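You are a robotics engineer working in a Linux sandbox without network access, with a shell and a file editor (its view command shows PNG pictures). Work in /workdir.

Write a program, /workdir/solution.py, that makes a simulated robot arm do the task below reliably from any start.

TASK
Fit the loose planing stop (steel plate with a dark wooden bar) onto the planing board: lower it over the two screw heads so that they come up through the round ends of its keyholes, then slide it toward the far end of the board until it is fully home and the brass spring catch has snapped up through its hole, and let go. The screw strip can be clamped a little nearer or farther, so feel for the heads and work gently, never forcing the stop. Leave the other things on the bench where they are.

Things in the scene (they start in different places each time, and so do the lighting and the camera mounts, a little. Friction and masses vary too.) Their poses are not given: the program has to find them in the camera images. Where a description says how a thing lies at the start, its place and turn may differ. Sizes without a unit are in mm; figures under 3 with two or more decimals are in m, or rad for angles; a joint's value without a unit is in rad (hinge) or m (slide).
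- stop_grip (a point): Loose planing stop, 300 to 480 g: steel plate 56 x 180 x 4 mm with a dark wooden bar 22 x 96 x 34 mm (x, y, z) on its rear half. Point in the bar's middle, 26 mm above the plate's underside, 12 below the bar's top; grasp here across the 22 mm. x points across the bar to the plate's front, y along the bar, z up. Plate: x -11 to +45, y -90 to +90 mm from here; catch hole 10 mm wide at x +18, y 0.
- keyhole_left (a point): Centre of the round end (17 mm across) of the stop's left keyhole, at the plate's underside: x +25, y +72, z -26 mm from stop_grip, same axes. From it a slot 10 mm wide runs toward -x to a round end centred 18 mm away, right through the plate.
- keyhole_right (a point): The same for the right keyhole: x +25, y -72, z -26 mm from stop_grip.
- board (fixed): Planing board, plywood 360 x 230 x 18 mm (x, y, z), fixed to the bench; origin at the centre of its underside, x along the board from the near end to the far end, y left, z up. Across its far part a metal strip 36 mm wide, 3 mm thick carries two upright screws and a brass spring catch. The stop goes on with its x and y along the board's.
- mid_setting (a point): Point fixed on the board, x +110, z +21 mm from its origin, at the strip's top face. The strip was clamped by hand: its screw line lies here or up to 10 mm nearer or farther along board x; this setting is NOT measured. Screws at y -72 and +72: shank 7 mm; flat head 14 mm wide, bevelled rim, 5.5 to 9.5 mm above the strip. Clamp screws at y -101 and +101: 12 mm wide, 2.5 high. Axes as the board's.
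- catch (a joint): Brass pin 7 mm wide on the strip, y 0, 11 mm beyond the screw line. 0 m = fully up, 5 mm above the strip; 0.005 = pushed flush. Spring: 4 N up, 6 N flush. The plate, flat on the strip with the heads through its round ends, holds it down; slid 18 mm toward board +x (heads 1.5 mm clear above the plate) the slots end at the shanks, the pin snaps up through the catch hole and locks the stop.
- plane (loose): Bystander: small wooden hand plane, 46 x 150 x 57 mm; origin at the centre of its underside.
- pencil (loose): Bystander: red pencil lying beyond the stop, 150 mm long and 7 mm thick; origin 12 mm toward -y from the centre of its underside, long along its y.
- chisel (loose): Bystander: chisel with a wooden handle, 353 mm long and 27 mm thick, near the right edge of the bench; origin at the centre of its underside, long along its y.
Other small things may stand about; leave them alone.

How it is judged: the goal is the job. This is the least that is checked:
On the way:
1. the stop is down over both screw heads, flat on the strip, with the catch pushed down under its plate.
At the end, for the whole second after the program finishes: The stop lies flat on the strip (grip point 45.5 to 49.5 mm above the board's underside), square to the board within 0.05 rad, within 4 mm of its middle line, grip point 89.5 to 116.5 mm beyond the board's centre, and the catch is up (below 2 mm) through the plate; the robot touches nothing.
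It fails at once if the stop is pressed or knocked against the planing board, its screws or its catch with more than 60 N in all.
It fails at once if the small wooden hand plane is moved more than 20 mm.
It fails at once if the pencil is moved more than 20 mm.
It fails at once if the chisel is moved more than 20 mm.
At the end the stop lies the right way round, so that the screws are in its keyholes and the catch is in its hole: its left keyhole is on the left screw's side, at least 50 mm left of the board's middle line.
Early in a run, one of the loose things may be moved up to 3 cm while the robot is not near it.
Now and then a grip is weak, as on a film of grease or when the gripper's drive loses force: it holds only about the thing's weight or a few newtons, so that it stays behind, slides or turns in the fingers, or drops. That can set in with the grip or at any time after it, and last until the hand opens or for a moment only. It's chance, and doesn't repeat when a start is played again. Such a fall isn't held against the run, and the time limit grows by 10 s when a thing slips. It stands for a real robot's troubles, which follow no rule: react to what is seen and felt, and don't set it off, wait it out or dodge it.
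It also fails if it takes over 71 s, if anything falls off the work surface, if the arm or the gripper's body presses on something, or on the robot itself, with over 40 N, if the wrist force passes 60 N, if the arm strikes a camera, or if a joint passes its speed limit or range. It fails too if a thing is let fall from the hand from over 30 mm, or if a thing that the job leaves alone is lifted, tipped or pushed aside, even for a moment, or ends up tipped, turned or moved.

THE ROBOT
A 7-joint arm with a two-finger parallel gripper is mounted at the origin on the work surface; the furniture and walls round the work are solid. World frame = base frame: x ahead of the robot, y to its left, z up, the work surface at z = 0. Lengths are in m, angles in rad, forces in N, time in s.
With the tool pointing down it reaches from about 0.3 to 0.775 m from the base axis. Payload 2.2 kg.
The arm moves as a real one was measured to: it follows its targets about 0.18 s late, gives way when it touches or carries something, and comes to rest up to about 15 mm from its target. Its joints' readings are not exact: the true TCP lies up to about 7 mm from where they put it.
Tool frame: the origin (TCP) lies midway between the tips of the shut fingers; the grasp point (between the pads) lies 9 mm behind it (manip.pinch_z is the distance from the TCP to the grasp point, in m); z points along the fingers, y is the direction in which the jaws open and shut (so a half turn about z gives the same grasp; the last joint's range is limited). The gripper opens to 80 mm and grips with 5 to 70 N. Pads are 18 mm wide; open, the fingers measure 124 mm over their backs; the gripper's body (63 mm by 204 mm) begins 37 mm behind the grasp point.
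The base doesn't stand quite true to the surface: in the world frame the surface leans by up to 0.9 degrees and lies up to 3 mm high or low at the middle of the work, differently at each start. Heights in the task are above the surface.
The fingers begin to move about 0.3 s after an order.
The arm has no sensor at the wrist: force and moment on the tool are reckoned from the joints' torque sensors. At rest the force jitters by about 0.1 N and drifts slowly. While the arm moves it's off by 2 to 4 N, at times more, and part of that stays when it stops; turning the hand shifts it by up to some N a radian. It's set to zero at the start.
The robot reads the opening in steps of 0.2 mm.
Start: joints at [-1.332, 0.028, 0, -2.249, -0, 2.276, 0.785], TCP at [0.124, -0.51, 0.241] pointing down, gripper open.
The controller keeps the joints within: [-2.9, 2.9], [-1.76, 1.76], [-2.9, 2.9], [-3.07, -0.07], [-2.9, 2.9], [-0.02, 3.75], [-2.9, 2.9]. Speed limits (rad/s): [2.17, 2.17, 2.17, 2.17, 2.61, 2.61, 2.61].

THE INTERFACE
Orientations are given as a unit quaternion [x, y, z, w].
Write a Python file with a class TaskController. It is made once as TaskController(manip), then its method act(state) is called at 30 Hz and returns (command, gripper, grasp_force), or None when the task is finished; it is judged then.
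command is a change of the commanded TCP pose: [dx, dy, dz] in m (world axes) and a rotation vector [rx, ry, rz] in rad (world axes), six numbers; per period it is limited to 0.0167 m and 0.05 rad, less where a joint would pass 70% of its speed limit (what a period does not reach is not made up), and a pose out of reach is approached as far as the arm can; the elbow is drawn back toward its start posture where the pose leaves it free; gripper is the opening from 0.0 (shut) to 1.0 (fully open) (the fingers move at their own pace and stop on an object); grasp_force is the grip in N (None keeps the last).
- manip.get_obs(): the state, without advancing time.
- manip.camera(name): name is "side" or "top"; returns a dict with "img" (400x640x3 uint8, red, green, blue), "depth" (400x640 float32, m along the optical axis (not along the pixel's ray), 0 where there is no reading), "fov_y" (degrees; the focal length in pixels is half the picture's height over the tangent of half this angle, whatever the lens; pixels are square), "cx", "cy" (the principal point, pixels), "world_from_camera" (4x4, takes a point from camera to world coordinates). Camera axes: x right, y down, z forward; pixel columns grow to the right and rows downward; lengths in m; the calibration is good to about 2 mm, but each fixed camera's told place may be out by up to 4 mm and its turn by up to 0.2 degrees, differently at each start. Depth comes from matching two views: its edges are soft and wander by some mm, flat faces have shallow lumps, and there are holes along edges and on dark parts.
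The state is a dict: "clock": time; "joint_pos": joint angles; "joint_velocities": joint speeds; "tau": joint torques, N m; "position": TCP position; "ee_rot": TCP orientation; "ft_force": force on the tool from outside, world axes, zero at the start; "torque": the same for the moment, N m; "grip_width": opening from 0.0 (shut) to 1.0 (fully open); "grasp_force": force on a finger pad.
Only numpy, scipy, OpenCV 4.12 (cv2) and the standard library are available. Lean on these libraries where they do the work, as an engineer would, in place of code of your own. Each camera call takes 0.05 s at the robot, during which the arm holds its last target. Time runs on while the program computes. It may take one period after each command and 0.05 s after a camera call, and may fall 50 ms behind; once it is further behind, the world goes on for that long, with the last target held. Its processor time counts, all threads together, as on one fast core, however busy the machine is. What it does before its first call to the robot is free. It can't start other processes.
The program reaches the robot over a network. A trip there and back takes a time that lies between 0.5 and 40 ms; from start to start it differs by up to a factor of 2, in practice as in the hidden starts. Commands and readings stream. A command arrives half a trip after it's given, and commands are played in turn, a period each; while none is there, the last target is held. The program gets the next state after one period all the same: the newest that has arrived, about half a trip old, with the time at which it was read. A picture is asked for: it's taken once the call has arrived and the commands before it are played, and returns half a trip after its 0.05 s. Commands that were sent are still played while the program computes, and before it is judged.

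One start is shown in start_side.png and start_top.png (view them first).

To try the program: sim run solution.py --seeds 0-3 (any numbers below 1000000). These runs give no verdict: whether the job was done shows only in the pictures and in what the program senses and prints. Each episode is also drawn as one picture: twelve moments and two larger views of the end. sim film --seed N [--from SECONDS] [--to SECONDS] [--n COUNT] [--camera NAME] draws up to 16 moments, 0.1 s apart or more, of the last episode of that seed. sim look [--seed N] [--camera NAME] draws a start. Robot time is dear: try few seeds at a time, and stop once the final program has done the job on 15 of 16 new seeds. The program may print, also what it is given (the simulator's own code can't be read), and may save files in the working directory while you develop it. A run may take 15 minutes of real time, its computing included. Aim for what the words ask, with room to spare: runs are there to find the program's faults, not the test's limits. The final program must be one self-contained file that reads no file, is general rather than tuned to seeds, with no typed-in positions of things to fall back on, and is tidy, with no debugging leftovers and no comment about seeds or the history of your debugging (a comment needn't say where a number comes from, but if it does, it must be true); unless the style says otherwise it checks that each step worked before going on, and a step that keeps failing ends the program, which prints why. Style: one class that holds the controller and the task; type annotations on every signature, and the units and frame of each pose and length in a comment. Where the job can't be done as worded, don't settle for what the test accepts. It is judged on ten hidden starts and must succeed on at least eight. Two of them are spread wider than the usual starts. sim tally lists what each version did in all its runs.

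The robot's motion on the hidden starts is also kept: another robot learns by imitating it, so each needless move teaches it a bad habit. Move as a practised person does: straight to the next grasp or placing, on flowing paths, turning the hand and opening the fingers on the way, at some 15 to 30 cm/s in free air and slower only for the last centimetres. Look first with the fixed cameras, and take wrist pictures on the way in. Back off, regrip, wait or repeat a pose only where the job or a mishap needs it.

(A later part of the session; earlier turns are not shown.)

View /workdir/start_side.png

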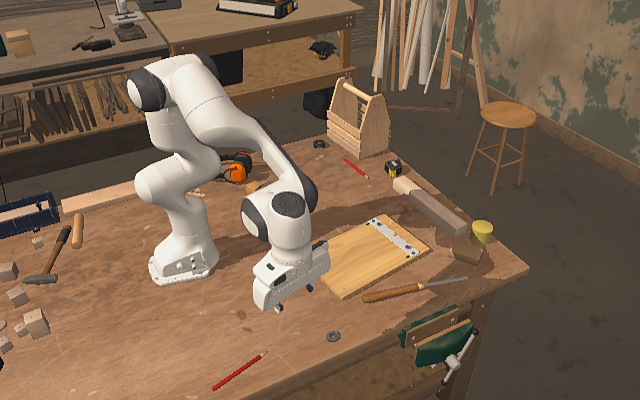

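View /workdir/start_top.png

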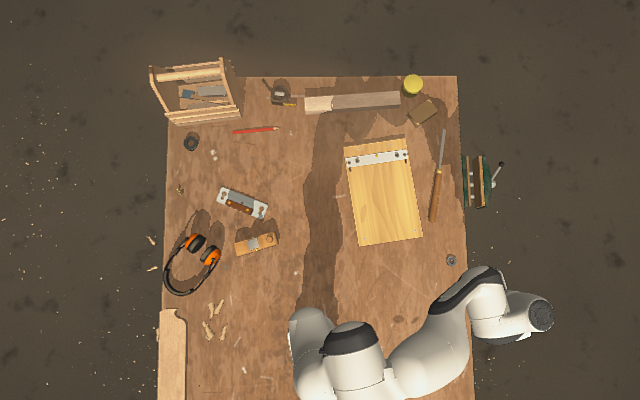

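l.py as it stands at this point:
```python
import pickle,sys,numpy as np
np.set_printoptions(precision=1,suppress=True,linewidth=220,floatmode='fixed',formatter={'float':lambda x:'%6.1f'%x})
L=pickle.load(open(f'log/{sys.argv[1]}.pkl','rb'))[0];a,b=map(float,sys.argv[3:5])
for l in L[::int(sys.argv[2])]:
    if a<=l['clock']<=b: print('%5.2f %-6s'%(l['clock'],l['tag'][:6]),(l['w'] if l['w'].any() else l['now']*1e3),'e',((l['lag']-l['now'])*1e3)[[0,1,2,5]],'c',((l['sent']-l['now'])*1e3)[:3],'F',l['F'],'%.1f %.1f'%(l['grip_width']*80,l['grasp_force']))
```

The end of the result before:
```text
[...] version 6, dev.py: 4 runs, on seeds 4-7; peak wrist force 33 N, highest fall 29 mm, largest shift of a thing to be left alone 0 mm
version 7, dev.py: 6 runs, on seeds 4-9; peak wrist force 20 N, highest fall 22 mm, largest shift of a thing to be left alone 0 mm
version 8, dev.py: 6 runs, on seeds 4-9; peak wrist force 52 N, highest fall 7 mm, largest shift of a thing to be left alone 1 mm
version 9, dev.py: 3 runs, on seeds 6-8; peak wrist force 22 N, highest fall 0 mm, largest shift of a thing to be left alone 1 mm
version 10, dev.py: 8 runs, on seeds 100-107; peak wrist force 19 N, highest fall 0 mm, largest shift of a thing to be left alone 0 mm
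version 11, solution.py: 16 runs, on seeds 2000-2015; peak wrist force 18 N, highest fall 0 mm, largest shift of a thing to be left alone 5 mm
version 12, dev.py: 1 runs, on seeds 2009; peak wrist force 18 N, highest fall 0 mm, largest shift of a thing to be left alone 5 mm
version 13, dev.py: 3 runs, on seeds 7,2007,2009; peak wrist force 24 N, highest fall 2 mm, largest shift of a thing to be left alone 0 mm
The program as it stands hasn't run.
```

```bash
cd /workdir && sed -n 248,610p solution.py
```

```bash
cd /workdir && python3 l.py 24418 3 3 17
```

```text
    def residuals(p: Array) -> Array:
        """p holds x, y (mm) and yaw (0.01 rad) from guess, then each feature's level on and off the part."""
        cos, sin = np.cos(p[2] / 100), np.sin(p[2] / 100)
        out = [np.full(40, 0.1 * p[2])] if yaw_known else []
        for (soft, places, seen, behind), (on, off) in zip(layers, p[3:].reshape(-1, 2)):
            cells = [[cos, sin], [-sin, cos]] @ (places - p[:2, None]) + SHEET_HALF
            share = ndimage.map_coordinates(soft, cells, order=1)
            out.append(share * on + (1 - share) * (behind + off) - seen)
        return np.concatenate(out)

    fit = optimize.least_squares(residuals, [0, 0, 0] + [1, 0] * len(layers), loss="soft_l1", f_scale=0.15,
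                                 max_nfev=15, xtol=1e-3, ftol=1e-4)
    x, y, yaw, level, floor = fit.x[:5]
    return guess @ pose(x / 1e3, y / 1e3, yaw=yaw / 100), np.std(fit.fun) / max(level - floor, 1e-3)


def locate(part: str, view: View, guess: Array, reach: tuple[float, float], turn: float,
           background: View | None = None, yaw_known: bool = False) -> Array | None:
    """Frame of a part near guess (see search), or None if nothing there looks like it."""
    frame, score = search(part, view, guess, reach, turn, background)
    if score < MIN_SCORE:
        return None
    frame, misfit = refine(part, view, frame, background, yaw_known)
    return frame if score > SURE_SCORE or misfit <= MAX_MISFIT else None


# -------------------------------------------------------------------------------------------------- controller

class TaskController:
    """Runs the task as a generator. A step that fails raises RuntimeError, which starts a recovery."""

    def __init__(self, manip: Any) -> None:
        self.manip = manip
        self.steps = self._task()

        # What the arm reports.
        self.state: dict[str, Any] = {}
        self.now = np.zeros(6)  # hand coords
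        self.past: deque[dict[str, Any]] = deque(maxlen=20)  # recent clock, now, goal and force
        self.tare = np.zeros(3)  # N, world: force reading when nothing is touched

        # What the task wants, and the servo's state.
        self.goal = np.zeros(6)  # hand coords
        self.speed = 0.0  # m/s, of the goal along its path
        self.heading = np.zeros(6)  # change of the goal per m of path
        self.opening = FULL_OPENING  # m
        self.press: float | None = None  # N, down; when set, it replaces the goal's z
        self.tracked = np.ones(6)  # 1 for the coords whose error is fed back
        self.trim = np.zeros(6)  # m, rad, world: integrated error
        self.slack = np.zeros(6)  # m, rad, world: lead that takes up the joints' friction
        self.error = np.zeros(6)  # m, rad, world: last tracking error
        self.sent = np.zeros(6)  # hand coords commanded so far

        # What is known of the scene.
        self.bench = np.zeros(3)  # plane, see fit_bench
        self.clutter = np.zeros((0, 3))  # m, world: points on things that stand on the bench
        self.side_shift = np.zeros(3)  # m, world: makes the side camera agree with the top one on the strip
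        self.bare: dict[str, View] = {}  # per camera, a view of the bench without the stop
        self.strip = np.eye(4)  # strip frame
        self.stop = np.eye(4)  # stop frame where it last lay, or is thought to lie
        self.held = np.eye(4)  # stop frame in the hand frame
        self.extra_gap = 0.0  # m, added at each pad after a finger has landed on the bar
        self.gripping = False  # whether the grip is being watched
        self.engaged = False  # whether the screw heads are through the plate

    def act(self, state: dict[str, Any]) -> tuple[Array, float, float] | None:
        self._sense(state)
        try:
            next(self.steps)
        except StopIteration:
            return None
        return self._servo(), self.opening / FULL_OPENING, GRIP_FORCE

    # ---- the task

    def _task(self) -> Steps:
        if not any(self._survey() for _ in range(3)):
            print("Giving up: the cameras do not show both the stop and the screw strip.")
            return
        for attempt in range(MAX_TRIES):
            try:
                if attempt:
                    yield from self._recover()
                if not self.engaged:
                    yield from self._pick(recheck=attempt == 0)
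                if not self.engaged:
                    sighting = yield from self._carry()
                    yield from self._hook_on(*sighting)
                yield from self._slide_home()
                yield from self._release()
                yield from self._glide([raised(self.goal, 0.06)], 0.2)
                yield from self._wait(0.2)
                print("Done: the stop is home and its catch holds.")
                return
            except RuntimeError as mishap:
                print(f"Try {attempt + 1} failed at {self.state['clock']:.1f} s: {mishap}.")
                if self.speed * np.hypot(*self.heading[:2]) < 0.1:  # a swing through free air may flow on
                    self._relax()
        yield from self._put_down()
        print(f"Giving up after {MAX_TRIES} tries.")

    def _survey(self) -> bool:
        """Find the bench, the strip, the stop and the things around them."""
        top, side = self._look("top"), self._look("side")
        self.bench = fit_bench(top)
        # Both searches cover the bench within the arm's reach (m, world).
        strip = locate("strip", top, self._level(pose(0.55), STRIP_Z), (0.25, 0.5), 1.2)
        stop = locate("stop", top, self._level(pose(0.5), PLATE_T), (0.3, 0.52), np.pi)
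        if strip is None or stop is None:
            return False
        self.strip, self.stop, self.bare = strip, stop, {"top": without_stop(top, stop)}
        from_side = locate("strip", side, strip, (0.024, 0.024), 0.0)
        if from_side is not None:
            self.side_shift = (strip - from_side)[:3, 3]
        points = top["points"].reshape(-1, 3)
        height = points[:, 2] - points[:, :2] @ self.bench[:2] - self.bench[2]  # m, above the bench
        on_board = board_outline(*inside(strip, points)[:, :2].T) < 0.015
        points = points[(height > np.where(on_board, 0.045, 0.024)) & (height < 0.16)]
        x, y, _ = inside(stop, points).T
        self.clutter = points[(abs(x) > 0.026) | (abs(y) > 0.065)]  # all but the stop's own bar
        return True

    def _pick(self, recheck: bool) -> Steps:
        """Go to the stop, grasp its bar and lift it clear. With recheck, see on the way in whether it was moved."""
        over = coords(self._plan_grasp() @ pose(z=0.06))  # hand coords
        if np.linalg.norm((over - self.goal)[:2]) > 0.06:
            yield from self._swing([raised(over, 0.09), over], end_speed=0.06)
        side = self._look("side") if "side" not in self.bare else None
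        if recheck and not self._check_stop(side):
            raise RuntimeError("the stop is not where it was")
        target = self._plan_grasp()
        grasp = coords(target)  # hand coords
        way = [grasp] if self._straddling() else [coords(target @ pose(z=z)) for z in (0.045, 0.035, 0)]
        self._tare()

        def bumped() -> bool:
            return self._force()[2] > 8

        yield from self._glide(way, 0.11, until=bumped)
        yield from self._wait(0.6, lambda: bumped() or abs(self.now[2] - grasp[2]) < 0.006)
        if self.now[2] > grasp[2] + 0.008:
            self.extra_gap += 0.004
            raise RuntimeError("a finger landed on something")
        self.opening = 0.0
        self.held = np.linalg.inv(target) @ self.stop
        yield from self._wait(0.3)
        self.tracked[:] = 0
        if side:
            self._study_strip(side)
        yield from self._close()
        _, y, z, roll, _, _ = coords(np.linalg.inv(pose(*self.now)) @ self.stop)
        self.held = pose(0, y, z, roll)  # the pads centre and square the bar
        self.stop = pose(*self.now) @ self.held
        yield from self._lift()

    def _lift(self) -> Steps:
        """Raise the stop above what stands by its way, unless the screw heads hold it down."""
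        self.tracked[:] = 1
        self._tare()
        start = self.goal.copy()
        if not (yield from self._rise_off_screws()):
            yield from self._settle()
            return
        route = np.linspace(start[:2], self._hand_for(PARKING_X, 0, 0)[:2], 12)  # m, world x, y
        near = np.linalg.norm(self.clutter[:, None, :2] - route, axis=2).min(axis=1) < 0.13
        tallest = np.percentile(self.clutter[near, 2], 99.5) if near.sum() > 20 else 0.0  # m, world z
        rise = max(tallest + 0.008 - self.stop[2, 3], 0.04)  # m
        yield from self._glide([raised(start, rise)], 0.2, 0.15)

    def _rise_off_screws(self) -> Steps:
        """If the plate is down by the screws, ease it straight up past their heads. Returns whether it is free."""
        x, y, z = self._keyholes()[:3]
        if abs(x) > 0.04 or abs(y) > 0.04 or z > HEAD_Z + 0.004:
            return True

        def snagged() -> bool:
            return self._force()[2] < -12

        up = raised(self.goal, HEAD_Z + 0.01 - z)
        if (yield from self._glide([up], 0.04, until=snagged)) or (yield from self._wait(0.5, snagged)):
            self._relax()
            self.engaged = True
            return False
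        return True

    def _carry(self) -> Steps:
        """Bring the stop in low from behind the strip, and measure its place in the hand against the bare wood.

        Returns the hand frame and the stop frame at the picture, and the camera's place (m, world).
        """
        passing = self._hand_for(-0.055, 0, 0.028)  # hand coords: here the plate shows just clear of the strip
        if np.linalg.norm((passing - self.goal)[:2]) > 0.08:
            behind = self._hand_for(-0.095, 0, 0.04)
            behind[2] = max(behind[2], self.goal[2])
            ways = [[raised((self.goal + behind) / 2, 0.015), behind, self._hand_for(-0.085, 0, 0.03), passing]]
        else:
            ways = [[self._hand_for(PARKING_X, 0, 0.032)], [passing]]
        for way in ways:
            if (yield from self._glide(way, 0.26, 0.05, until=lambda: np.linalg.norm(self._force()) > 22)):
                raise RuntimeError("the stop bumped into something")
        side = self._look("side")
        hand = pose(*self._earlier("now", 0.05))
        seen = locate("held stop", side, hand @ self.held, (0.024, 0.024), 0.0, self.bare["side"], yaw_known=True)
        if seen is None:
            raise RuntimeError("the stop does not sit in the hand as it was grasped")
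        self.held = np.linalg.inv(hand) @ seen
        return hand, seen, side["eye"]

    def _hook_on(self, hand: Array, seen: Array, eye: Array) -> Steps:
        """Set the plate on the heads short of the keyholes, then draw it along until it drops onto the strip."""
        self._tare()
        yield from self._glide([self._hand_for(-0.013, 0, 0.026), self._hand_for(-0.009, 0, HEAD_Z + 0.005)],
                               0.1, 0.025, until=lambda: self._force()[2] > LIGHT_PRESS)
        yield from self._touch()
        height = self._keyholes()[2]  # m, strip frame
        if not -0.004 < height < HEAD_Z + 0.006:
            raise RuntimeError("the plate did not land at the height of the heads")
        if height > HEAD_Z / 2:
            # One camera cannot tell how far along its ray the plate was; the height of the touch does.
            ray = seen[:3, 3] - eye
            self.held = np.linalg.inv(hand) @ pose(*(ray / ray[2] * (HEAD_Z - height))) @ seen
            yield from self._feel_for_holes()
        yield from self._seat()

    def _feel_for_holes(self) -> Steps:
        """Draw the plate over the heads, first along the expected line and then beside it, until it sinks."""
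        def sinking() -> bool:
            return self._keyholes()[2] < HEAD_Z - 0.003  # deeper than a head's bevel dips into a slot

        ends = [(-7, 0), (7, 0), (5, 3.5), (-5, 3.5), (-5, -3.5), (6, -3.5), (5, -7), (-5, -7), (-5, 7), (6, 7)]
        for x, y in ends:  # mm, strip frame
            if (yield from self._glide([self._hand_for(x / 1e3, y / 1e3, HEAD_Z)], 0.014, until=sinking)):
                return
        raise RuntimeError("the heads did not find the keyholes")

    def _seat(self) -> Steps:
        """Press the plate down over the heads and the catch, easing it about if it hangs on a head."""
        def low() -> bool:
            return self._keyholes()[2] < 0.0035

        def seated() -> bool:
            return low() and self._bears(0.75 * FIRM_PRESS)

        self.engaged = True
        self.press = FIRM_PRESS
        self._rebase()
        if not (yield from self._wait(1.4, seated)):
            self.press = LIGHT_PRESS
            y = self._keyholes()[1]
            for dx, dy, turn in ((-3, 0, 0), (0, 2, 40), (0, -2, -40), (2, 0, 0)):  # mm, mm, mrad, strip frame
                nudge = self._hand_for(dx / 1e3, y + dy / 1e3, 0, turn / 1e3)
                if (yield from self._glide([nudge], 0.015, until=low)) or (yield from self._wait(0.5, low)):
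                    break
            self.press = FIRM_PRESS
            self._rebase()
            if not (yield from self._wait(1.4, seated)):
                self.engaged = False
                raise RuntimeError("the plate hangs on a head")
        self._rebase()

    def _slide_home(self) -> Steps:
        """Slide the plate until the slots end at the shanks, then tug it back to feel the catch."""
        self.tracked[[3, 5]] = 0  # the strip and the shanks guide roll and yaw
        _, y, height = self._keyholes()[:3]
        self.held = self.held @ pose(z=-height)  # the plate is on the strip

        def along() -> float:
            """Force on the hand along strip x (N)."""
            return self._force() @ self.strip[:3, 0]

        def blocked() -> bool:
            x, _, z = self._keyholes()[:3]
            if x > SLIDE + 0.009:
                self.engaged = False
                raise RuntimeError("the plate slid past the screws")
            if z < -0.006:
                raise RuntimeError("the fingers slid down the bar")
            return self._stalled(0) and along() < (-7 if x > SLIDE - 0.002 else -13)

        for aside in (0.0, 0.002, -0.002):  # m, strip y
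            self.press = FIRM_PRESS
            yield from self._glide([self._hand_for(SLIDE + 0.012, y + aside, 0)], 0.03, until=blocked)
            yield from self._wait(0.8, blocked)
            end = self._keyholes()[0]  # m, strip x
            self._rebase()

            def gives() -> bool:
                return self._keyholes()[0] < end - 0.005

            def tugged() -> bool:
                return gives() or (self._stalled(0) and along() > 7)

            self.press = LIGHT_PRESS
            yield from self._glide([self._hand_for(end - 0.022, y, 0)], 0.06, until=tugged)
            felt = yield from self._wait(1.2, tugged)
            self._rebase()
            if felt and not gives() and end > SLIDE - 0.006:
                yield from self._glide([self._hand_for(end + 0.004, y, 0)], 0.06)  # take up the catch's play again
                yield from self._wait(0.6, lambda: self._keyholes()[0] > end - 0.002 or along() < -4)
                return
        self.engaged = False
        raise RuntimeError("the stop does not lock")

    # ---- gripping and touching

    def _plan_grasp(self) -> Array:
        """Hand frame on the bar, as near its middle as the things around allow. Also sets the opening to suit.

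        A finger comes down close to the bar on a side where something stands: landing on the bar does no harm.
        """
        if self._straddling():
            return self.stop @ pose(*inside(self.stop, self.now[:3])[:2], GRASP_Z)
        points = inside(self.stop @ pose(z=GRASP_Z), self.clutter)
        x, y, z = points[np.hypot(points[:, 0], points[:, 1]) < 0.16].T  # m, from the middle grasp

        def least(distances: Array) -> float:
            """Smallest distance (m), leaving out a few stray points."""
            return np.sort(np.r_[distances, [1.0] * 3])[2]

        def pad_room(along: float) -> Array:
            """How far (m) the rear and the front pad may stand from the bar's middle, up to what is of use."""
            beside = x[abs(y - along) < 0.025]
            return np.minimum(np.array([least(-beside[beside < 0]), least(beside[beside > 0])]) - FINGER_ROOM, 0.028)

        def merit(along: float) -> float:
            body = np.hypot(np.maximum(box(x, y - along, 0.102, 0.032, 0), 0), np.maximum(0.037 - z, 0))  # m
            return min(least(body), 0.018) + pad_room(along).sum() - 0.15 * abs(along)

        best = max(np.linspace(-0.028, 0.028, 9), key=merit)  # m, stop y
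        rear, front = np.maximum(pad_room(best), 0.015) + min(self.extra_gap, 0.012)  # m
        self.opening = rear + front
        return self.stop @ pose((front - rear) / 2, best, GRASP_Z)

    def _straddling(self) -> bool:
        """Whether the open fingers already stand on both sides of the bar."""
        x, y, z, _, _, yaw = coords(np.linalg.inv(self.stop) @ pose(*self.now))
        return abs(x) < 0.012 and abs(y) < 0.04 and z < 0.037 and abs(yaw) < 0.3

    def _width(self) -> float:
        """Distance between the pads (m)."""
        return self.state["grip_width"] * FULL_OPENING

    def _holds_bar(self) -> bool:
        return 0.018 < self._width() < 0.027

    def _close(self) -> Steps:
        self.opening = 0.0
        yield from self._wait(1.2, lambda: self.state["grasp_force"] > 0.9 * GRIP_FORCE)
        self.gripping = True
        self._watch_grip()

    def _watch_grip(self) -> None:
        if self.gripping and not (self._holds_bar() and self.state["grasp_force"] > 0.75 * GRIP_FORCE):
            self.gripping = False
            raise RuntimeError("the grip is weak" if self._holds_bar() else "the bar is not between the pads")

    def _touch(self) -> Steps:
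        """Lower the plate until it bears on something."""
        self.press = LIGHT_PRESS
        if not (yield from self._wait(3.0, lambda: self._bears(0.7 * LIGHT_PRESS))):
            raise RuntimeError("the plate touched nothing")
        self.tracked[3] = 0  # let it roll onto both supports
```

```text
 3.07 _pick  [ 391.9   87.9  175.8   -3.9   -6.9 -627.9] e [   3.7    2.2   -2.7   26.6] c [  11.0   74.3  -23.3] F [  -0.4   -5.4   -0.5] 56.0 0.0
 3.17 _pick  [ 394.4  116.4  170.7   -6.6   -9.1 -531.2] e [   3.2    2.9   -4.1   24.8] c [   8.6   74.1  -27.3] F [   1.3   -4.9    0.0] 56.0 0.0
 3.27 _pick  [ 395.5  144.8  163.6   -7.7  -10.6 -436.9] e [   3.4    3.5   -4.4   23.8] c [   7.1   69.7  -29.2] F [  -0.3   -2.8   -1.0] 56.0 0.0
 3.37 _pick  [ 395.5  172.7  155.1   -5.7  -10.8 -344.5] e [   3.9    4.2   -4.4   21.7] c [   5.5   61.9  -30.6] F [   0.3   -3.6    0.3] 56.0 0.0
 3.47 _pick  [ 395.1  198.0  146.0   -3.4   -9.5 -257.2] e [   4.1    4.1   -4.4   13.4] c [   3.7   51.3  -32.1] F [   0.2   -4.8   -0.0] 56.0 0.0
 3.57 _pick  [ 394.0  220.1  136.4   -0.2   -7.2 -179.6] e [   4.5    3.0   -4.4    1.2] c [   3.4   37.9  -33.3] F [   1.3   -3.1    0.3] 56.0 0.0
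 3.67 _pick  [ 392.4  237.9  126.1    2.9   -4.7 -123.2] e [   5.3    1.9   -4.4   -4.1] c [   4.5   24.3  -32.5] F [   2.5   -1.2   -0.3] 56.0 0.0
 3.77 _pick  [ 391.0  249.9  115.1    4.1   -2.6  -87.0] e [   5.8    1.6   -4.2   -4.8] c [   5.9   13.3  -27.7] F [   1.0   -5.2   -0.2] 56.0 0.0
 3.96 _pick  [ 390.4  259.0   95.5    6.1    3.6  -57.1] e [   5.7    0.1   -2.2  -11.8] c [   3.2    1.8  -16.1] F [   0.0    0.2   -0.4] 56.0 0.0
 4.06 _pick  [ 391.1  259.2   89.6    6.7    6.2  -56.3] e [   5.0   -0.1    2.0  -12.4] c [  -4.9   -3.4  -14.6] F [   0.5   -1.3   -0.7] 56.0 0.0
 4.16 _pick  [ 391.7  258.1   85.2    5.6    3.2  -57.4] e [   3.6    0.9    0.4  -10.9] c [ -12.4   -3.4  -23.9] F [   0.1   -1.1   -1.3] 56.0 0.0
 4.26 _pick  [ 391.0  257.2   80.5    5.2    2.6  -57.8] e [  -1.7    0.1   -3.7  -10.0] c [ -17.0   -4.4  -31.4] F [   1.3   -0.4    1.8] 56.0 0.0
 4.36 _pick  [ 387.5  255.9   72.6    4.4    0.8  -57.7] e [  -5.1   -0.8   -3.9  -10.2] c [ -14.5   -3.3  -31.3] F [   2.2   -0.9   -0.0] 56.0 0.0
 4.46 _pick  [ 381.7  254.3   61.0    4.0    0.5  -57.4] e [  -2.4   -0.2   -2.8  -10.5] c [  -5.0   -0.7  -25.2] F [   0.9    0.2   -1.6] 56.0 0.0
 4.56 _pick  [ 377.2  253.4   49.9    5.0    3.8  -58.2] e [   1.4    0.5   -1.6   -9.8] c [   0.9    0.4  -17.7] F [  -2.1    0.4    0.4] 56.0 0.0
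 4.66 _pick  [ 375.5  252.5   41.5    6.4    5.2  -59.7] e [   3.0    1.4   -0.2   -8.2] c [   2.8    2.2  -11.7] F [   0.1   -0.6   -0.7] 56.0 0.0
 4.76 _pick  [-161.7  457.3  -16.6    1.1    5.3 -152.1] e [   3.5    2.7    0.4   -7.1] c [   3.8    4.5   -7.2] F [   1.6   -0.0   -1.1] 56.0 0.0
 4.86 _pick  [-162.0  456.8  -19.5   -0.0    3.8 -151.5] e [   3.8    3.2    0.1   -7.7] c [   5.2    5.6   -4.7] F [  -1.4   -1.1   -0.6] 56.0 0.0
 4.96 _pick  [-161.9  457.2  -20.6   -1.4    1.8 -149.8] e [   3.8    2.7   -0.4   -9.4] c [   6.1    5.4   -3.3] F [  -1.0   -1.6    1.2] 56.0 0.0
 5.06 _pick  [-161.7  457.9  -20.7   -2.9   -0.9 -147.3] e [   3.0    2.0   -0.2  -10.5] c [   4.3    4.2   -3.4] F [  -0.8   -1.5    0.3] 56.0 0.0
 5.16 _pick  [-160.5  458.2  -20.4   -4.0   -3.4 -146.6] e [   1.8    1.5   -0.5  -11.2] c [   3.2    3.7   -3.6] F [  -1.8   -1.2    1.7] 53.3 0.0
 5.26 _pick  [-159.8  458.0  -20.3   -5.6   -5.0 -146.1] e [   1.2    1.7   -0.5  -11.6] c [   2.5    3.9   -3.6] F [  -1.3   -2.2    2.0] 44.4 0.0
 5.36 _pick  [-159.7  457.8  -20.4   -7.3   -5.7 -146.2] e [   1.1    1.9   -0.3  -11.6] c [   2.5    4.0   -3.4] F [  -1.5   -2.3    1.7] 34.7 0.0
 5.46 _pick  [-159.6  457.8  -20.5   -7.7   -6.6 -148.9] e [   0.9    1.7   -0.2   -8.9] c [   2.3    3.9   -3.4] F [  -0.5   -1.6    0.8] 24.7 0.3
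 5.56 _lift  [-159.1  459.7  -20.8   -1.2   -8.2 -152.6] e [   0.8    1.6   -0.2   -5.1] c [   2.6    4.8    1.6] F [  -0.4   -0.2    3.5] 21.6 59.8
 5.66 _lift  [-158.9  460.0  -20.7   -0.4   -8.6 -158.0] e [   0.5    1.2   -0.3    0.2] c [   2.3    4.5   10.2] F [   2.1    1.8   -1.9] 21.6 59.8
 5.76 _lift  [-158.8  460.2  -20.6    3.0   -6.8 -169.8] e [   0.2    0.8    0.2   12.1] c [   1.9    4.3   25.3] F [   2.2    0.9   -3.8] 21.6 59.8
 5.86 _lift  [-158.4  460.9  -19.9    6.3   -5.2 -171.8] e [  -0.3    0.1    5.4   14.0] c [   1.4    2.9   47.7] F [   0.7    1.5   -6.8] 21.6 60.0
 5.96 _lift  [-158.8  462.3  -15.9    6.8    0.4 -171.2] e [   0.1   -1.3   13.2   13.4] c [   2.1    0.4   63.0] F [  -0.3    0.9  -11.0] 21.6 60.0
 6.06 _lift  [-157.4  464.8   -3.1    6.2    4.1 -172.4] e [  -1.2   -3.8   18.3   14.6] c [  -1.2   -4.0   69.3] F [   1.3    0.0   -7.8] 21.6 60.0
 6.16 _carry [-153.4  467.0   17.2    6.4    0.4 -172.4] e [  -4.8   -6.3   18.1   14.6] c [  -7.1   -8.4   62.9] F [   1.0    1.8   -7.1] 21.6 60.0
 6.26 _carry [-150.0  467.9   40.1    5.5   -2.8 -172.1] e [  -8.0   -7.3   15.0   14.3] c [  -2.7  -24.2   53.7] F [   2.8    3.3   -5.8] 21.6 60.0
 6.36 _carry [-148.9  466.9   60.7    4.1   -2.7 -170.7] e [  -9.1   -6.3    8.7   13.0] c [   3.4  -45.7   39.2] F [   1.8    2.9   -6.9] 21.6 60.0
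 6.46 _carry [-147.4  460.0   77.4    3.4   -1.6 -164.5] e [  -9.1   -8.5    7.6    9.9] c [   7.0  -68.1   23.9] F [  -0.7    4.4   -6.9] 21.6 60.0
 6.56 _carry [-143.3  442.5   88.5    2.1   -2.6 -158.8] e [  -9.6  -13.9    4.7   12.0] c [   7.1  -74.3   11.0] F [   0.3    2.8   -5.4] 21.6 60.0
 6.66 _carry [-138.4  415.3   93.2   -0.4   -2.5 -153.8] e [ -11.1  -12.3    3.3   15.7] c [   5.6  -72.9    5.3] F [   2.7    2.0   -6.1] 21.6 60.0
 6.76 _carry [-134.9  384.9   92.6   -3.7    2.7 -147.1] e [ -11.6   -7.6    4.8   17.7] c [   5.1  -67.5    4.3] F [   2.7    0.5   -8.0] 21.6 60.0
 6.86 _carry [-132.9  355.7   89.9   -6.1   11.7 -138.8] e [ -10.7   -4.0    7.0   18.1] c [   6.1  -61.1    5.4] F [   0.7    2.6   -5.3] 21.6 60.0
 6.96 _carry [-130.5  329.2   87.5   -6.1   15.1 -130.0] e [  -9.6   -3.0    8.2   18.0] c [   7.3  -61.1    5.1] F [   1.4    2.6   -5.6] 21.6 60.0
 7.06 _carry [-127.7  305.3   86.1   -5.5   13.2 -120.3] e [  -8.5   -4.4    8.0   16.9] c [   8.5  -63.8    3.8] F [   2.8    1.6   -4.3] 21.6 60.0
 7.16 _carry [-125.5  280.9   85.5   -5.5   12.2 -110.4] e [  -6.9   -5.3    6.4   15.7] c [  11.6  -64.5   -0.3] F [   1.1    2.3   -4.9] 21.6 60.0
 7.26 _carry [-123.6  255.1   85.6   -4.9   11.1 -102.0] e [  -5.0   -4.7    3.8   16.0] c [  14.8  -62.7   -5.5] F [   2.1    0.5   -5.6] 21.6 60.0
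 7.36 _carry [-122.7  229.2   84.7   -3.2    7.7  -94.1] e [  -2.0   -3.8    1.8   16.9] c [  20.0  -61.5   -8.4] F [   3.3    2.2   -5.8] 21.6 60.0
 7.46 _carry [-122.7  204.5   81.5   -2.0    6.3  -85.3] e [   2.0   -4.1    1.8   16.7] c [  26.7  -62.5   -8.4] F [  -0.4    0.1   -7.4] 21.6 60.0
 7.56 _carry [-120.9  180.9   77.6   -1.6    7.5  -75.9] e [   4.3   -5.5    2.1   15.9] c [  29.3  -64.7   -9.0] F [   1.5    2.7   -6.3] 21.6 60.0
 7.66 _carry [-116.3  157.0   74.2   -1.1    7.4  -67.0] e [   4.0   -6.8    1.5   15.6] c [  28.4  -66.1  -11.3] F [   1.8    3.0   -5.1] 21.6 60.0
 7.76 _carry [-111.0  132.3   70.6   -0.7    6.2  -58.4] e [   3.2   -7.2    0.7   15.6] c [  28.2  -65.8  -13.8] F [   0.8    1.4   -6.4] 21.6 60.0
 7.86 _carry [-106.6  107.3   66.1   -0.9    6.4  -49.8] e [   3.5   -7.1    0.5   15.5] c [  30.2  -63.5  -15.5] F [   1.5    1.7   -7.5] 21.6 60.0
 7.96 _carry [-102.3   82.7   60.7   -1.6    6.5  -41.3] e [   4.2   -7.2    0.4   15.4] c [  32.0  -58.1  -16.8] F [   1.9    2.2   -8.0] 21.6 60.0
 8.06 _carry [ -96.9   59.2   54.8   -2.9    5.4  -33.0] e [   4.7   -7.7    0.0   15.4] c [  32.9  -48.9  -17.9] F [   2.2    0.5   -5.5] 21.6 60.0
 8.16 _carry [ -90.9   37.4   48.4   -6.0    4.0  -25.6] e [   4.5   -6.3   -0.0   14.9] c [  33.7  -33.8  -17.6] F [   3.2    1.8   -6.4] 21.6 60.0
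 8.26 _carry [ -84.4   19.0   41.3   -9.8    3.5  -19.5] e [   4.5   -4.0    0.3   14.3] c [  34.3  -16.5  -13.7] F [   1.4    1.0   -5.9] 21.6 60.0
 8.36 _carry [ -77.0    7.0   33.8  -11.5    3.7  -14.7] e [   4.9   -2.6    1.2   13.2] c [  32.6   -4.2   -6.5] F [  -0.9    0.3   -6.3] 21.6 60.0
 8.55 _hook_ [ -64.5    7.1   23.1   -9.2    5.5   -5.2] e [   3.1   -2.7    5.1    4.3] c [  22.7   -1.4    6.4] F [  -0.3    1.4   -1.0] 21.6 60.0
 8.65 _hook_ [ -58.1    8.7   21.4   -7.7    4.4    1.2] e [  -0.7   -4.5    6.6   -2.1] c [  23.6   -4.9    7.8] F [  -0.9    0.2   -2.9] 21.6 60.0
 8.75 _hook_ [ -52.8    9.2   22.4   -6.2    3.6    5.2] e [  -0.7   -5.0    5.2   -6.1] c [  31.8   -5.6    3.6] F [   0.5    1.2   -0.4] 21.6 60.0
 8.85 _hook_ [ -46.4    8.2   24.5   -5.3    2.2    7.8] e [   3.0   -4.2    2.3   -8.4] c [  36.8   -5.2   -2.0] F [  -2.2   -0.5    0.3] 21.6 60.0
 8.95 _hook_ [ -37.5    6.7   25.6   -4.2    0.3   11.4] e [   4.0   -3.5    0.1  -11.9] c [  33.6   -4.9   -6.1] F [  -0.1    1.7   -0.5] 21.6 60.0
 9.05 _hook_ [ -27.0    5.5   24.4   -3.2   -0.9   15.4] e [   3.2   -3.4   -0.4  -15.7] c [  26.5   -5.2   -7.3] F [   0.8   -0.3   -0.0] 21.6 60.0
 9.15 _hook_ [ -18.2    4.7   20.8   -2.3   -0.8   15.4] e [   2.0   -3.5    0.7  -15.5] c [  18.8   -5.5   -5.1] F [   0.4    1.0   -1.9] 21.6 60.0
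 9.25 _hook_ [ -12.4    3.9   16.1   -1.4    0.1   14.1] e [   0.8   -3.4    2.5  -14.1] c [  12.8   -5.5   -2.2] F [  -0.7    0.7    2.0] 21.6 60.0
 9.35 _hook_ [  -9.2    3.0   12.0   -0.3    0.6   12.7] e [   0.0   -2.7    3.7  -12.7] c [   9.3   -5.1   -1.2] F [  -1.2    1.0    0.7] 21.6 60.0
 9.45 _hook_ [  -7.3    1.8   10.7    0.1   -0.9   10.2] e [  -1.4   -1.8    6.9  -10.2] c [   5.8   -4.1   -2.4] F [   0.5    0.8    0.8] 21.6 60.0
 9.55 _hook_ [  -6.5    1.0   10.6    1.1   -2.5    7.5] e [  -2.3   -1.0    2.7   -7.5] c [   4.6   -3.7   -5.0] F [   1.2    0.2    1.9] 21.6 60.0
 9.65 _hook_ [  -6.5    0.8   10.5    2.5   -3.1    5.5] e [  -2.3   -0.9    0.2   -5.5] c [   4.1   -4.0   -7.2] F [   1.1    0.5    3.7] 21.6 60.0
 9.75 _hook_ [  -6.6    0.8   10.4    3.6   -3.5    3.9] e [  -2.2   -0.9    0.2   -3.8] c [   3.4   -4.3   -8.7] F [   1.9    1.0    5.0] 21.6 60.0
 9.85 _feel_ [  -6.1    1.5    9.5    4.6   -3.8    2.2] e [  -2.2   -0.9    0.2   -2.1] c [   3.5   -5.4   -9.8] F [   1.3    0.9    5.1] 21.6 60.0
 9.95 _feel_ [  -6.1    1.5    9.4    5.4   -4.0    0.8] e [  -2.2   -0.8    0.2   -0.8] c [   3.9   -5.9  -10.6] F [   1.2    1.7    6.3] 21.6 60.0
10.05 _feel_ [  -6.0    1.4    9.3    6.7   -4.7   -0.2] e [  -1.9   -0.8    0.2    0.2] c [   5.3   -5.9  -10.7] F [   0.9    1.5    6.9] 21.6 60.0
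10.15 _feel_ [  -5.7    1.1    9.2    7.9   -5.6   -1.7] e [  -1.0   -1.0    0.2    1.7] c [   5.9   -5.5  -10.8] F [   0.0    2.5    6.8] 21.6 60.0
10.25 _feel_ [  -5.1    0.6    9.1    8.6   -6.7   -3.4] e [  -0.3   -0.5    0.3    3.5] c [   7.0   -4.6  -11.4] F [  -1.6    1.8    5.1] 21.6 60.0
10.35 _feel_ [  -3.7    0.4    8.2    9.2   -7.8   -5.6] e [  -0.3   -0.3    1.1    5.7] c [   6.4   -4.5  -12.1] F [   0.7    1.2    5.4] 21.6 60.0
10.45 _seat  [  -2.5    1.1    5.1   10.2   -5.7   -5.4] e [   0.0    0.0    0.0    5.4] c [   0.0    0.0  -11.3] F [   1.9    0.6    2.5] 21.6 60.0
10.55 _seat  [  -0.8    1.0    3.8    9.2   -4.9   -1.6] e [  -1.7   -0.0    1.3    1.7] c [  -3.8   -0.0  -13.0] F [   0.6    2.4    8.6] 21.6 60.0
10.65 _seat  [  -0.6    1.2    3.3   10.0   -4.7   -2.0] e [  -1.9   -0.2    1.7    2.0] c [  -3.9   -0.5  -15.6] F [   1.4    1.4    9.0] 21.6 60.0
10.75 _seat  [  -0.7    1.2    3.1   10.3   -4.5   -2.1] e [  -1.8   -0.2    0.7    2.1] c [  -4.4   -0.5  -18.4] F [   1.5    0.5   10.1] 21.6 60.0
10.85 _seat  [  -0.8    1.3    2.9   10.8   -4.3   -1.8] e [  -1.7   -0.2    0.4    1.9] c [  -4.8   -0.6  -21.0] F [   2.1   -0.2   11.2] 21.6 60.0
10.95 _slide [  -0.8    1.3   -0.1   11.4   -4.4   -1.8] e [   0.0    0.0    0.1    1.8] c [   4.2    0.5  -22.5] F [   2.0    0.1   13.0] 21.6 60.1
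11.05 _slide [  -0.8    1.3   -0.3   11.8   -4.9   -1.6] e [  -0.1    0.1    0.3    1.6] c [   7.4    1.3  -23.2] F [  -0.7   -1.0   13.7] 21.6 60.1
11.15 _slide [   0.2    1.3   -0.6   10.9   -5.1   -1.0] e [  -0.3    0.0    0.6    1.0] c [   9.6    1.9  -22.9] F [  -2.4   -1.5   16.2] 21.6 60.0
11.25 _slide [   2.3    1.7   -0.5   10.6   -5.3   -0.6] e [   0.6   -0.3    0.2    0.6] c [  11.2    1.7  -22.0] F [  -3.5   -2.7   17.3] 21.6 60.0
11.35 _slide [   3.3    1.6   -0.5   11.6   -1.0   -4.2] e [   2.5   -0.0   -0.1    4.2] c [  15.1    2.8  -20.5] F [  -4.8   -1.3   17.1] 21.6 60.0
11.45 _slide [   3.9    1.6   -0.5   13.7    4.8   -8.7] e [   4.5    0.2   -0.3    8.6] c [  19.1    3.0  -20.0] F [  -5.6   -2.1   15.5] 21.6 60.1
11.55 _slide [   4.9    1.7   -0.5   15.6    9.4  -14.8] e [   6.4    0.3   -0.4   14.8] c [  22.8    3.2  -19.7] F [  -7.5   -1.5   15.1] 21.6 60.1
11.65 _slide [   5.8    1.7   -0.4   17.6   13.8  -21.6] e [   8.3    0.4   -0.3   21.5] c [  26.0    3.5  -19.5] F [  -8.8   -0.5   15.4] 21.6 60.1
11.75 _slide [   6.7    1.7   -0.4   19.7   17.9  -28.7] e [  10.2    0.5   -0.3   28.6] c [  28.4    3.7  -18.7] F [ -10.9    0.3   17.1] 21.6 60.2
11.85 _slide [   7.6    1.7   -0.4   21.4   20.9  -35.8] e [  12.2    0.6   -0.2   35.6] c [  31.4    4.0  -17.7] F [ -14.0   -1.0   15.9] 21.6 60.3
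11.95 _slide [   8.4    1.7   -0.4   22.5   22.7  -41.9] e [  14.3    0.7   -0.2   41.7] c [  33.8    4.3  -17.0] F [ -15.0   -0.1   16.3] 21.6 60.4
12.05 _slide [   9.1    1.7   -0.4   23.7   24.6  -47.7] e [  16.4    0.9   -0.2   47.5] c [  34.0    4.5  -15.8] F [ -16.7   -0.5   16.7] 21.6 60.5
12.15 _slide [   9.7    1.7   -0.4   24.8   26.3  -53.1] e [  18.4    1.0   -0.1   52.9] c [  34.6    4.7  -14.4] F [ -18.8   -0.7   17.0] 21.6 60.6
12.25 _slide [  10.2    1.7   -0.4   25.3   25.8  -57.0] e [  18.5    1.0   -0.1   56.8] c [  35.4    4.8  -13.7] F [ -18.9   -1.1   15.5] 21.6 60.6
12.35 _slide [  10.5    1.7   -0.4   25.9   25.2  -59.1] e [  -0.2   -0.0   -0.0   58.9] c [  -7.4   -1.3  -10.9] F [ -19.1   -0.1   14.9] 21.6 60.6
12.45 _slide [  10.3    1.5   -0.6   26.9   24.6  -60.8] e [   0.0    0.1    0.2   60.6] c [ -12.5   -2.7   -6.7] F [ -15.1    3.1   18.5] 21.6 60.6
12.55 _slide [   9.8    1.4   -0.6   24.0    8.8  -63.1] e [  -1.0   -0.1    0.6   63.0] c [ -19.8   -4.0   -2.3] F [  -8.5    3.4   14.2] 21.6 60.2
12.65 _slide [   9.6    1.3   -0.5   18.9  -10.5  -63.7] e [  -6.1   -0.8    0.9   63.8] c [ -26.7   -5.1    1.2] F [  -2.2   -0.2   11.6] 21.6 60.1
12.75 _slide [   7.9    1.4   -0.1   16.5  -17.3  -57.0] e [ -10.0   -1.4    0.2   57.1] c [ -27.1   -5.6    3.2] F [   2.5    1.9    9.6] 21.6 60.0
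12.85 _slide [   4.9    1.4    0.9   13.7  -17.7  -46.9] e [   0.0    0.0    0.0   47.0] c [  -9.6   -2.1    2.2] F [   2.7    1.6    5.7] 21.6 60.0
12.95 _slide [   1.6    0.7    1.3   11.1  -16.9  -39.3] e [   3.2    1.1   -0.4   39.4] c [  13.4    3.6   -1.2] F [   3.1    2.5    4.2] 21.6 60.0
13.05 _slide [   2.4    1.5    1.7    9.8  -16.7  -33.1] e [   2.6    0.3   -0.7   33.2] c [  14.2    2.4   -4.5] F [   0.0   -1.8    1.7] 21.6 60.0
13.15 _slide [   6.8    3.8    1.5   11.0  -15.5  -24.8] e [   1.1   -1.8   -0.5   24.9] c [  13.0   -0.1   -7.4] F [  -1.0   -3.7    2.4] 21.6 60.0
13.25 _slide [  10.7    3.5    1.6   10.4  -14.1  -20.3] e [   0.1   -1.3   -0.1   20.3] c [  12.0    1.0  -10.6] F [  -0.7   -0.9    4.1] 21.6 60.0
13.35 _slide [  14.4    3.5    1.6   10.6  -13.0  -16.9] e [  -0.6   -1.1   -0.2   17.0] c [  11.0    0.8  -13.6] F [  -1.8    1.3    6.9] 21.6 60.0
13.45 _slide [  17.4    3.3    1.6   10.5  -10.9  -13.4] e [  -0.7   -0.7   -0.0   13.5] c [  11.3    1.5  -16.6] F [  -5.4   -0.2    9.1] 21.6 60.0
13.55 _slide [  18.2    2.9    1.4   11.2   -4.5  -10.1] e [   1.2    0.1    0.0   10.1] c [  15.0    2.8  -19.3] F [  -6.8   -1.4   11.2] 21.6 60.0
13.65 _slide [  18.5    2.8    1.3   12.5    1.9   -7.6] e [   0.0    0.0    0.0    7.6] c [   2.1    0.5  -19.4] F [  -8.1    0.5   14.4] 21.6 60.0
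13.75 _slide [  18.7    2.8    1.3   14.1    7.9   -5.8] e [  -0.4    0.1   -0.1    5.8] c [  -9.8   -2.0  -15.5] F [ -11.7    1.2   16.9] 21.6 60.0
13.85 _slide [  18.5    2.7    1.1   14.6    9.6   -5.8] e [  -0.2    0.2    0.0    5.7] c [ -15.2   -3.3  -11.4] F [  -7.3    2.5   17.1] 21.6 60.0
13.95 _slide [  18.3    2.6    1.2   13.5    7.4   -6.0] e [  -4.0   -0.3    0.1    5.9] c [ -24.4   -4.6   -7.4] F [  -4.5    3.2   14.6] 21.6 60.0
14.05 _slide [  18.1    2.3    1.3   10.5    1.0   -6.5] e [  -9.4   -0.9    0.1    6.5] c [ -28.5   -5.2   -3.9] F [  -0.2    4.2   11.4] 21.6 60.0
14.15 _slide [  17.1    2.0    1.4    6.3   -7.8   -7.4] e [ -13.6   -1.5    0.1    7.4] c [ -29.3   -5.7   -1.3] F [   1.8    3.9    9.7] 21.6 60.0
14.25 _slide [  13.7    1.9    1.5    6.2   -7.9   -9.6] e [ -14.0   -1.7    0.1    9.7] c [ -26.9   -5.8    0.1] F [   2.0    1.8    8.2] 21.6 60.0
14.35 _slide [   9.8    1.9    1.5    7.9   -4.1  -12.2] e [   2.4    0.3   -0.1   12.2] c [  11.4    0.2   -2.6] F [   3.0    3.1    8.1] 21.6 60.0
14.45 _slide [   8.4    2.1    1.7    8.7   -2.8  -13.0] e [   3.8    0.2   -0.3   13.0] c [  15.7   -0.5   -5.8] F [  -0.2   -0.2    4.3] 21.6 60.0
14.55 _slide [  11.7    2.9    1.7    9.7   -4.8  -10.4] e [   2.2   -0.9   -0.2   10.5] c [  15.0   -3.0   -8.7] F [  -1.4    1.2    5.9] 21.6 60.0
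14.65 _slide [  16.6    2.7    1.6   10.1   -7.3   -8.2] e [   0.4   -1.2    0.1    8.3] c [  12.6   -3.5  -11.6] F [  -1.7    0.5    5.7] 21.6 60.0
14.75 _slide [  18.5    2.3    1.5   12.4   -1.9   -6.9] e [   1.3   -1.1    0.1    6.9] c [  16.2   -3.9  -14.7] F [  -6.9    2.3    7.8] 21.6 60.0
14.85 _slide [  18.6    2.3    1.4   15.4    5.8   -6.0] e [   0.0    0.0    0.0    6.0] c [   3.5   -1.2  -15.8] F [  -9.7    2.9   12.4] 21.6 60.0
14.95 _slide [  18.7    2.3    1.3   18.0   11.3   -6.0] e [  -0.3    0.0   -0.0    5.9] c [  -9.6   -1.7  -12.0] F [ -13.9    3.1   15.6] 21.6 60.0
15.05 _slide [  18.5    2.4    1.1   18.5   12.6   -6.0] e [  -0.1    0.0    0.1    5.9] c [ -15.1   -3.2   -7.8] F [  -9.4    3.2   16.7] 21.6 60.0
15.15 _slide [  18.4    2.3    1.2   16.5    8.4   -6.2] e [  -3.8   -0.4    0.1    6.1] c [ -24.2   -4.4   -3.8] F [  -5.3    3.8   13.2] 21.6 60.0
15.25 _slide [  18.1    2.1    1.3   12.8    0.6   -6.4] e [  -9.2   -1.0    0.1    6.4] c [ -28.6   -5.1   -1.0] F [  -0.3    3.6    9.5] 21.6 60.0
15.35 _slide [  17.0    1.9    1.5    8.8   -8.0   -7.4] e [ -13.3   -1.4    0.2    7.4] c [ -29.0   -5.5    0.0] F [   2.4    2.3    7.5] 21.6 60.0
15.45 _recov [  13.3    1.8    1.5    8.7   -7.8   -9.7] e [   0.0    0.0    0.0    0.0] c [ -10.5   -2.2    1.0] F [   2.0    2.3    8.8] 21.6 60.0
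15.55 _recov [   9.5    1.8    1.5   10.3   -4.2  -12.2] e [   3.7    0.3   -0.1    2.5] c [   8.0    0.8    6.5] F [   2.8    2.6    6.8] 21.6 60.0
15.65 _recov [  10.1    2.3    2.0   10.7   -5.5  -11.6] e [   3.2   -0.2   -0.5    1.8] c [   5.8   -0.6    9.6] F [  -0.4   -0.6   -0.1] 21.6 60.0
15.75 _recov [  12.9    3.1    2.0   11.1   -8.6   -9.3] e [   0.6   -1.2    2.8   -0.4] c [   2.0   -2.3   17.8] F [   0.6   -1.2   -1.3] 21.6 60.0
15.85 _recov [  13.8    3.2    2.2   11.5   -8.7   -8.8] e [  -0.4   -1.3    6.7   -1.0] c [   1.8   -2.4   23.8] F [   1.0   -0.1   -5.1] 21.6 60.0
15.95 _recov [  13.8    3.3    2.4   12.3   -7.0   -8.7] e [  -0.4   -1.4   10.4   -1.0] c [   1.6   -2.8   25.1] F [   1.5   -0.2   -8.5] 21.6 60.0
16.05 _recov [  13.8    3.4    2.6   13.0   -5.7   -8.7] e [  -0.5   -1.4   13.9   -1.1] c [   1.5   -3.2   25.9] F [   2.5    0.4  -10.2] 21.6 60.0
16.15 _recov [  13.8    3.3    2.6   13.0   -5.6   -8.7] e [  -0.5   -1.4   16.6   -1.1] c [   1.3   -3.6   27.1] F [   2.6    0.3  -10.4] 21.6 60.0
16.25 _recov [  13.8    3.3    2.6   13.0   -5.7   -8.7] e [  -0.5   -1.4   16.8   -1.1] c [   1.1   -4.0   28.4] F [   2.4    0.5  -10.6] 21.6 60.0
16.35 _recov [  13.9    3.3    2.6   13.0   -5.7   -8.7] e [  -0.5   -1.4   16.8   -1.1] c [   0.9   -4.5   29.8] F [   2.1    0.8  -10.8] 21.6 60.0
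16.45 _recov [  13.9    3.3    2.7   13.0   -5.8   -8.7] e [  -0.5   -1.4   16.8   -1.1] c [   0.7   -5.0   31.1] F [   1.9    0.8  -11.0] 21.6 60.0
16.55 _recov [  13.9    3.3    2.7   12.9   -5.8   -8.7] e [  -0.5   -1.4   16.7   -1.1] c [  -6.5   -6.6   32.5] F [  -0.5    0.2   -0.5] 21.6 60.0
16.65 _recov [  13.9    3.3    2.7   12.9   -5.8   -8.7] e [  -0.5   -1.4   16.7   -1.1] c [ -13.6   -8.8   33.7] F [  -0.5    0.2   -0.6] 21.6 60.0
16.75 _recov [  13.7    3.0    2.7   13.0   -5.7   -9.3] e [  -2.4   -1.3   16.7   -0.3] c [ -23.5   -9.6   34.6] F [  -1.3    1.1    0.0] 21.6 60.0
16.85 _recov [  12.2    1.6    2.8   13.3   -4.9  -12.2] e [  -7.7   -0.5   16.6    3.4] c [ -32.5   -8.2   35.0] F [   1.5    1.2   -0.8] 21.6 60.0
16.95 _recov [   7.2    0.2    3.4   14.9   -1.3  -17.3] e [  -9.9    0.5   16.0    9.3] c [ -33.4   -7.4   34.8] F [   3.9    2.4   -2.0] 21.6 60.0
```

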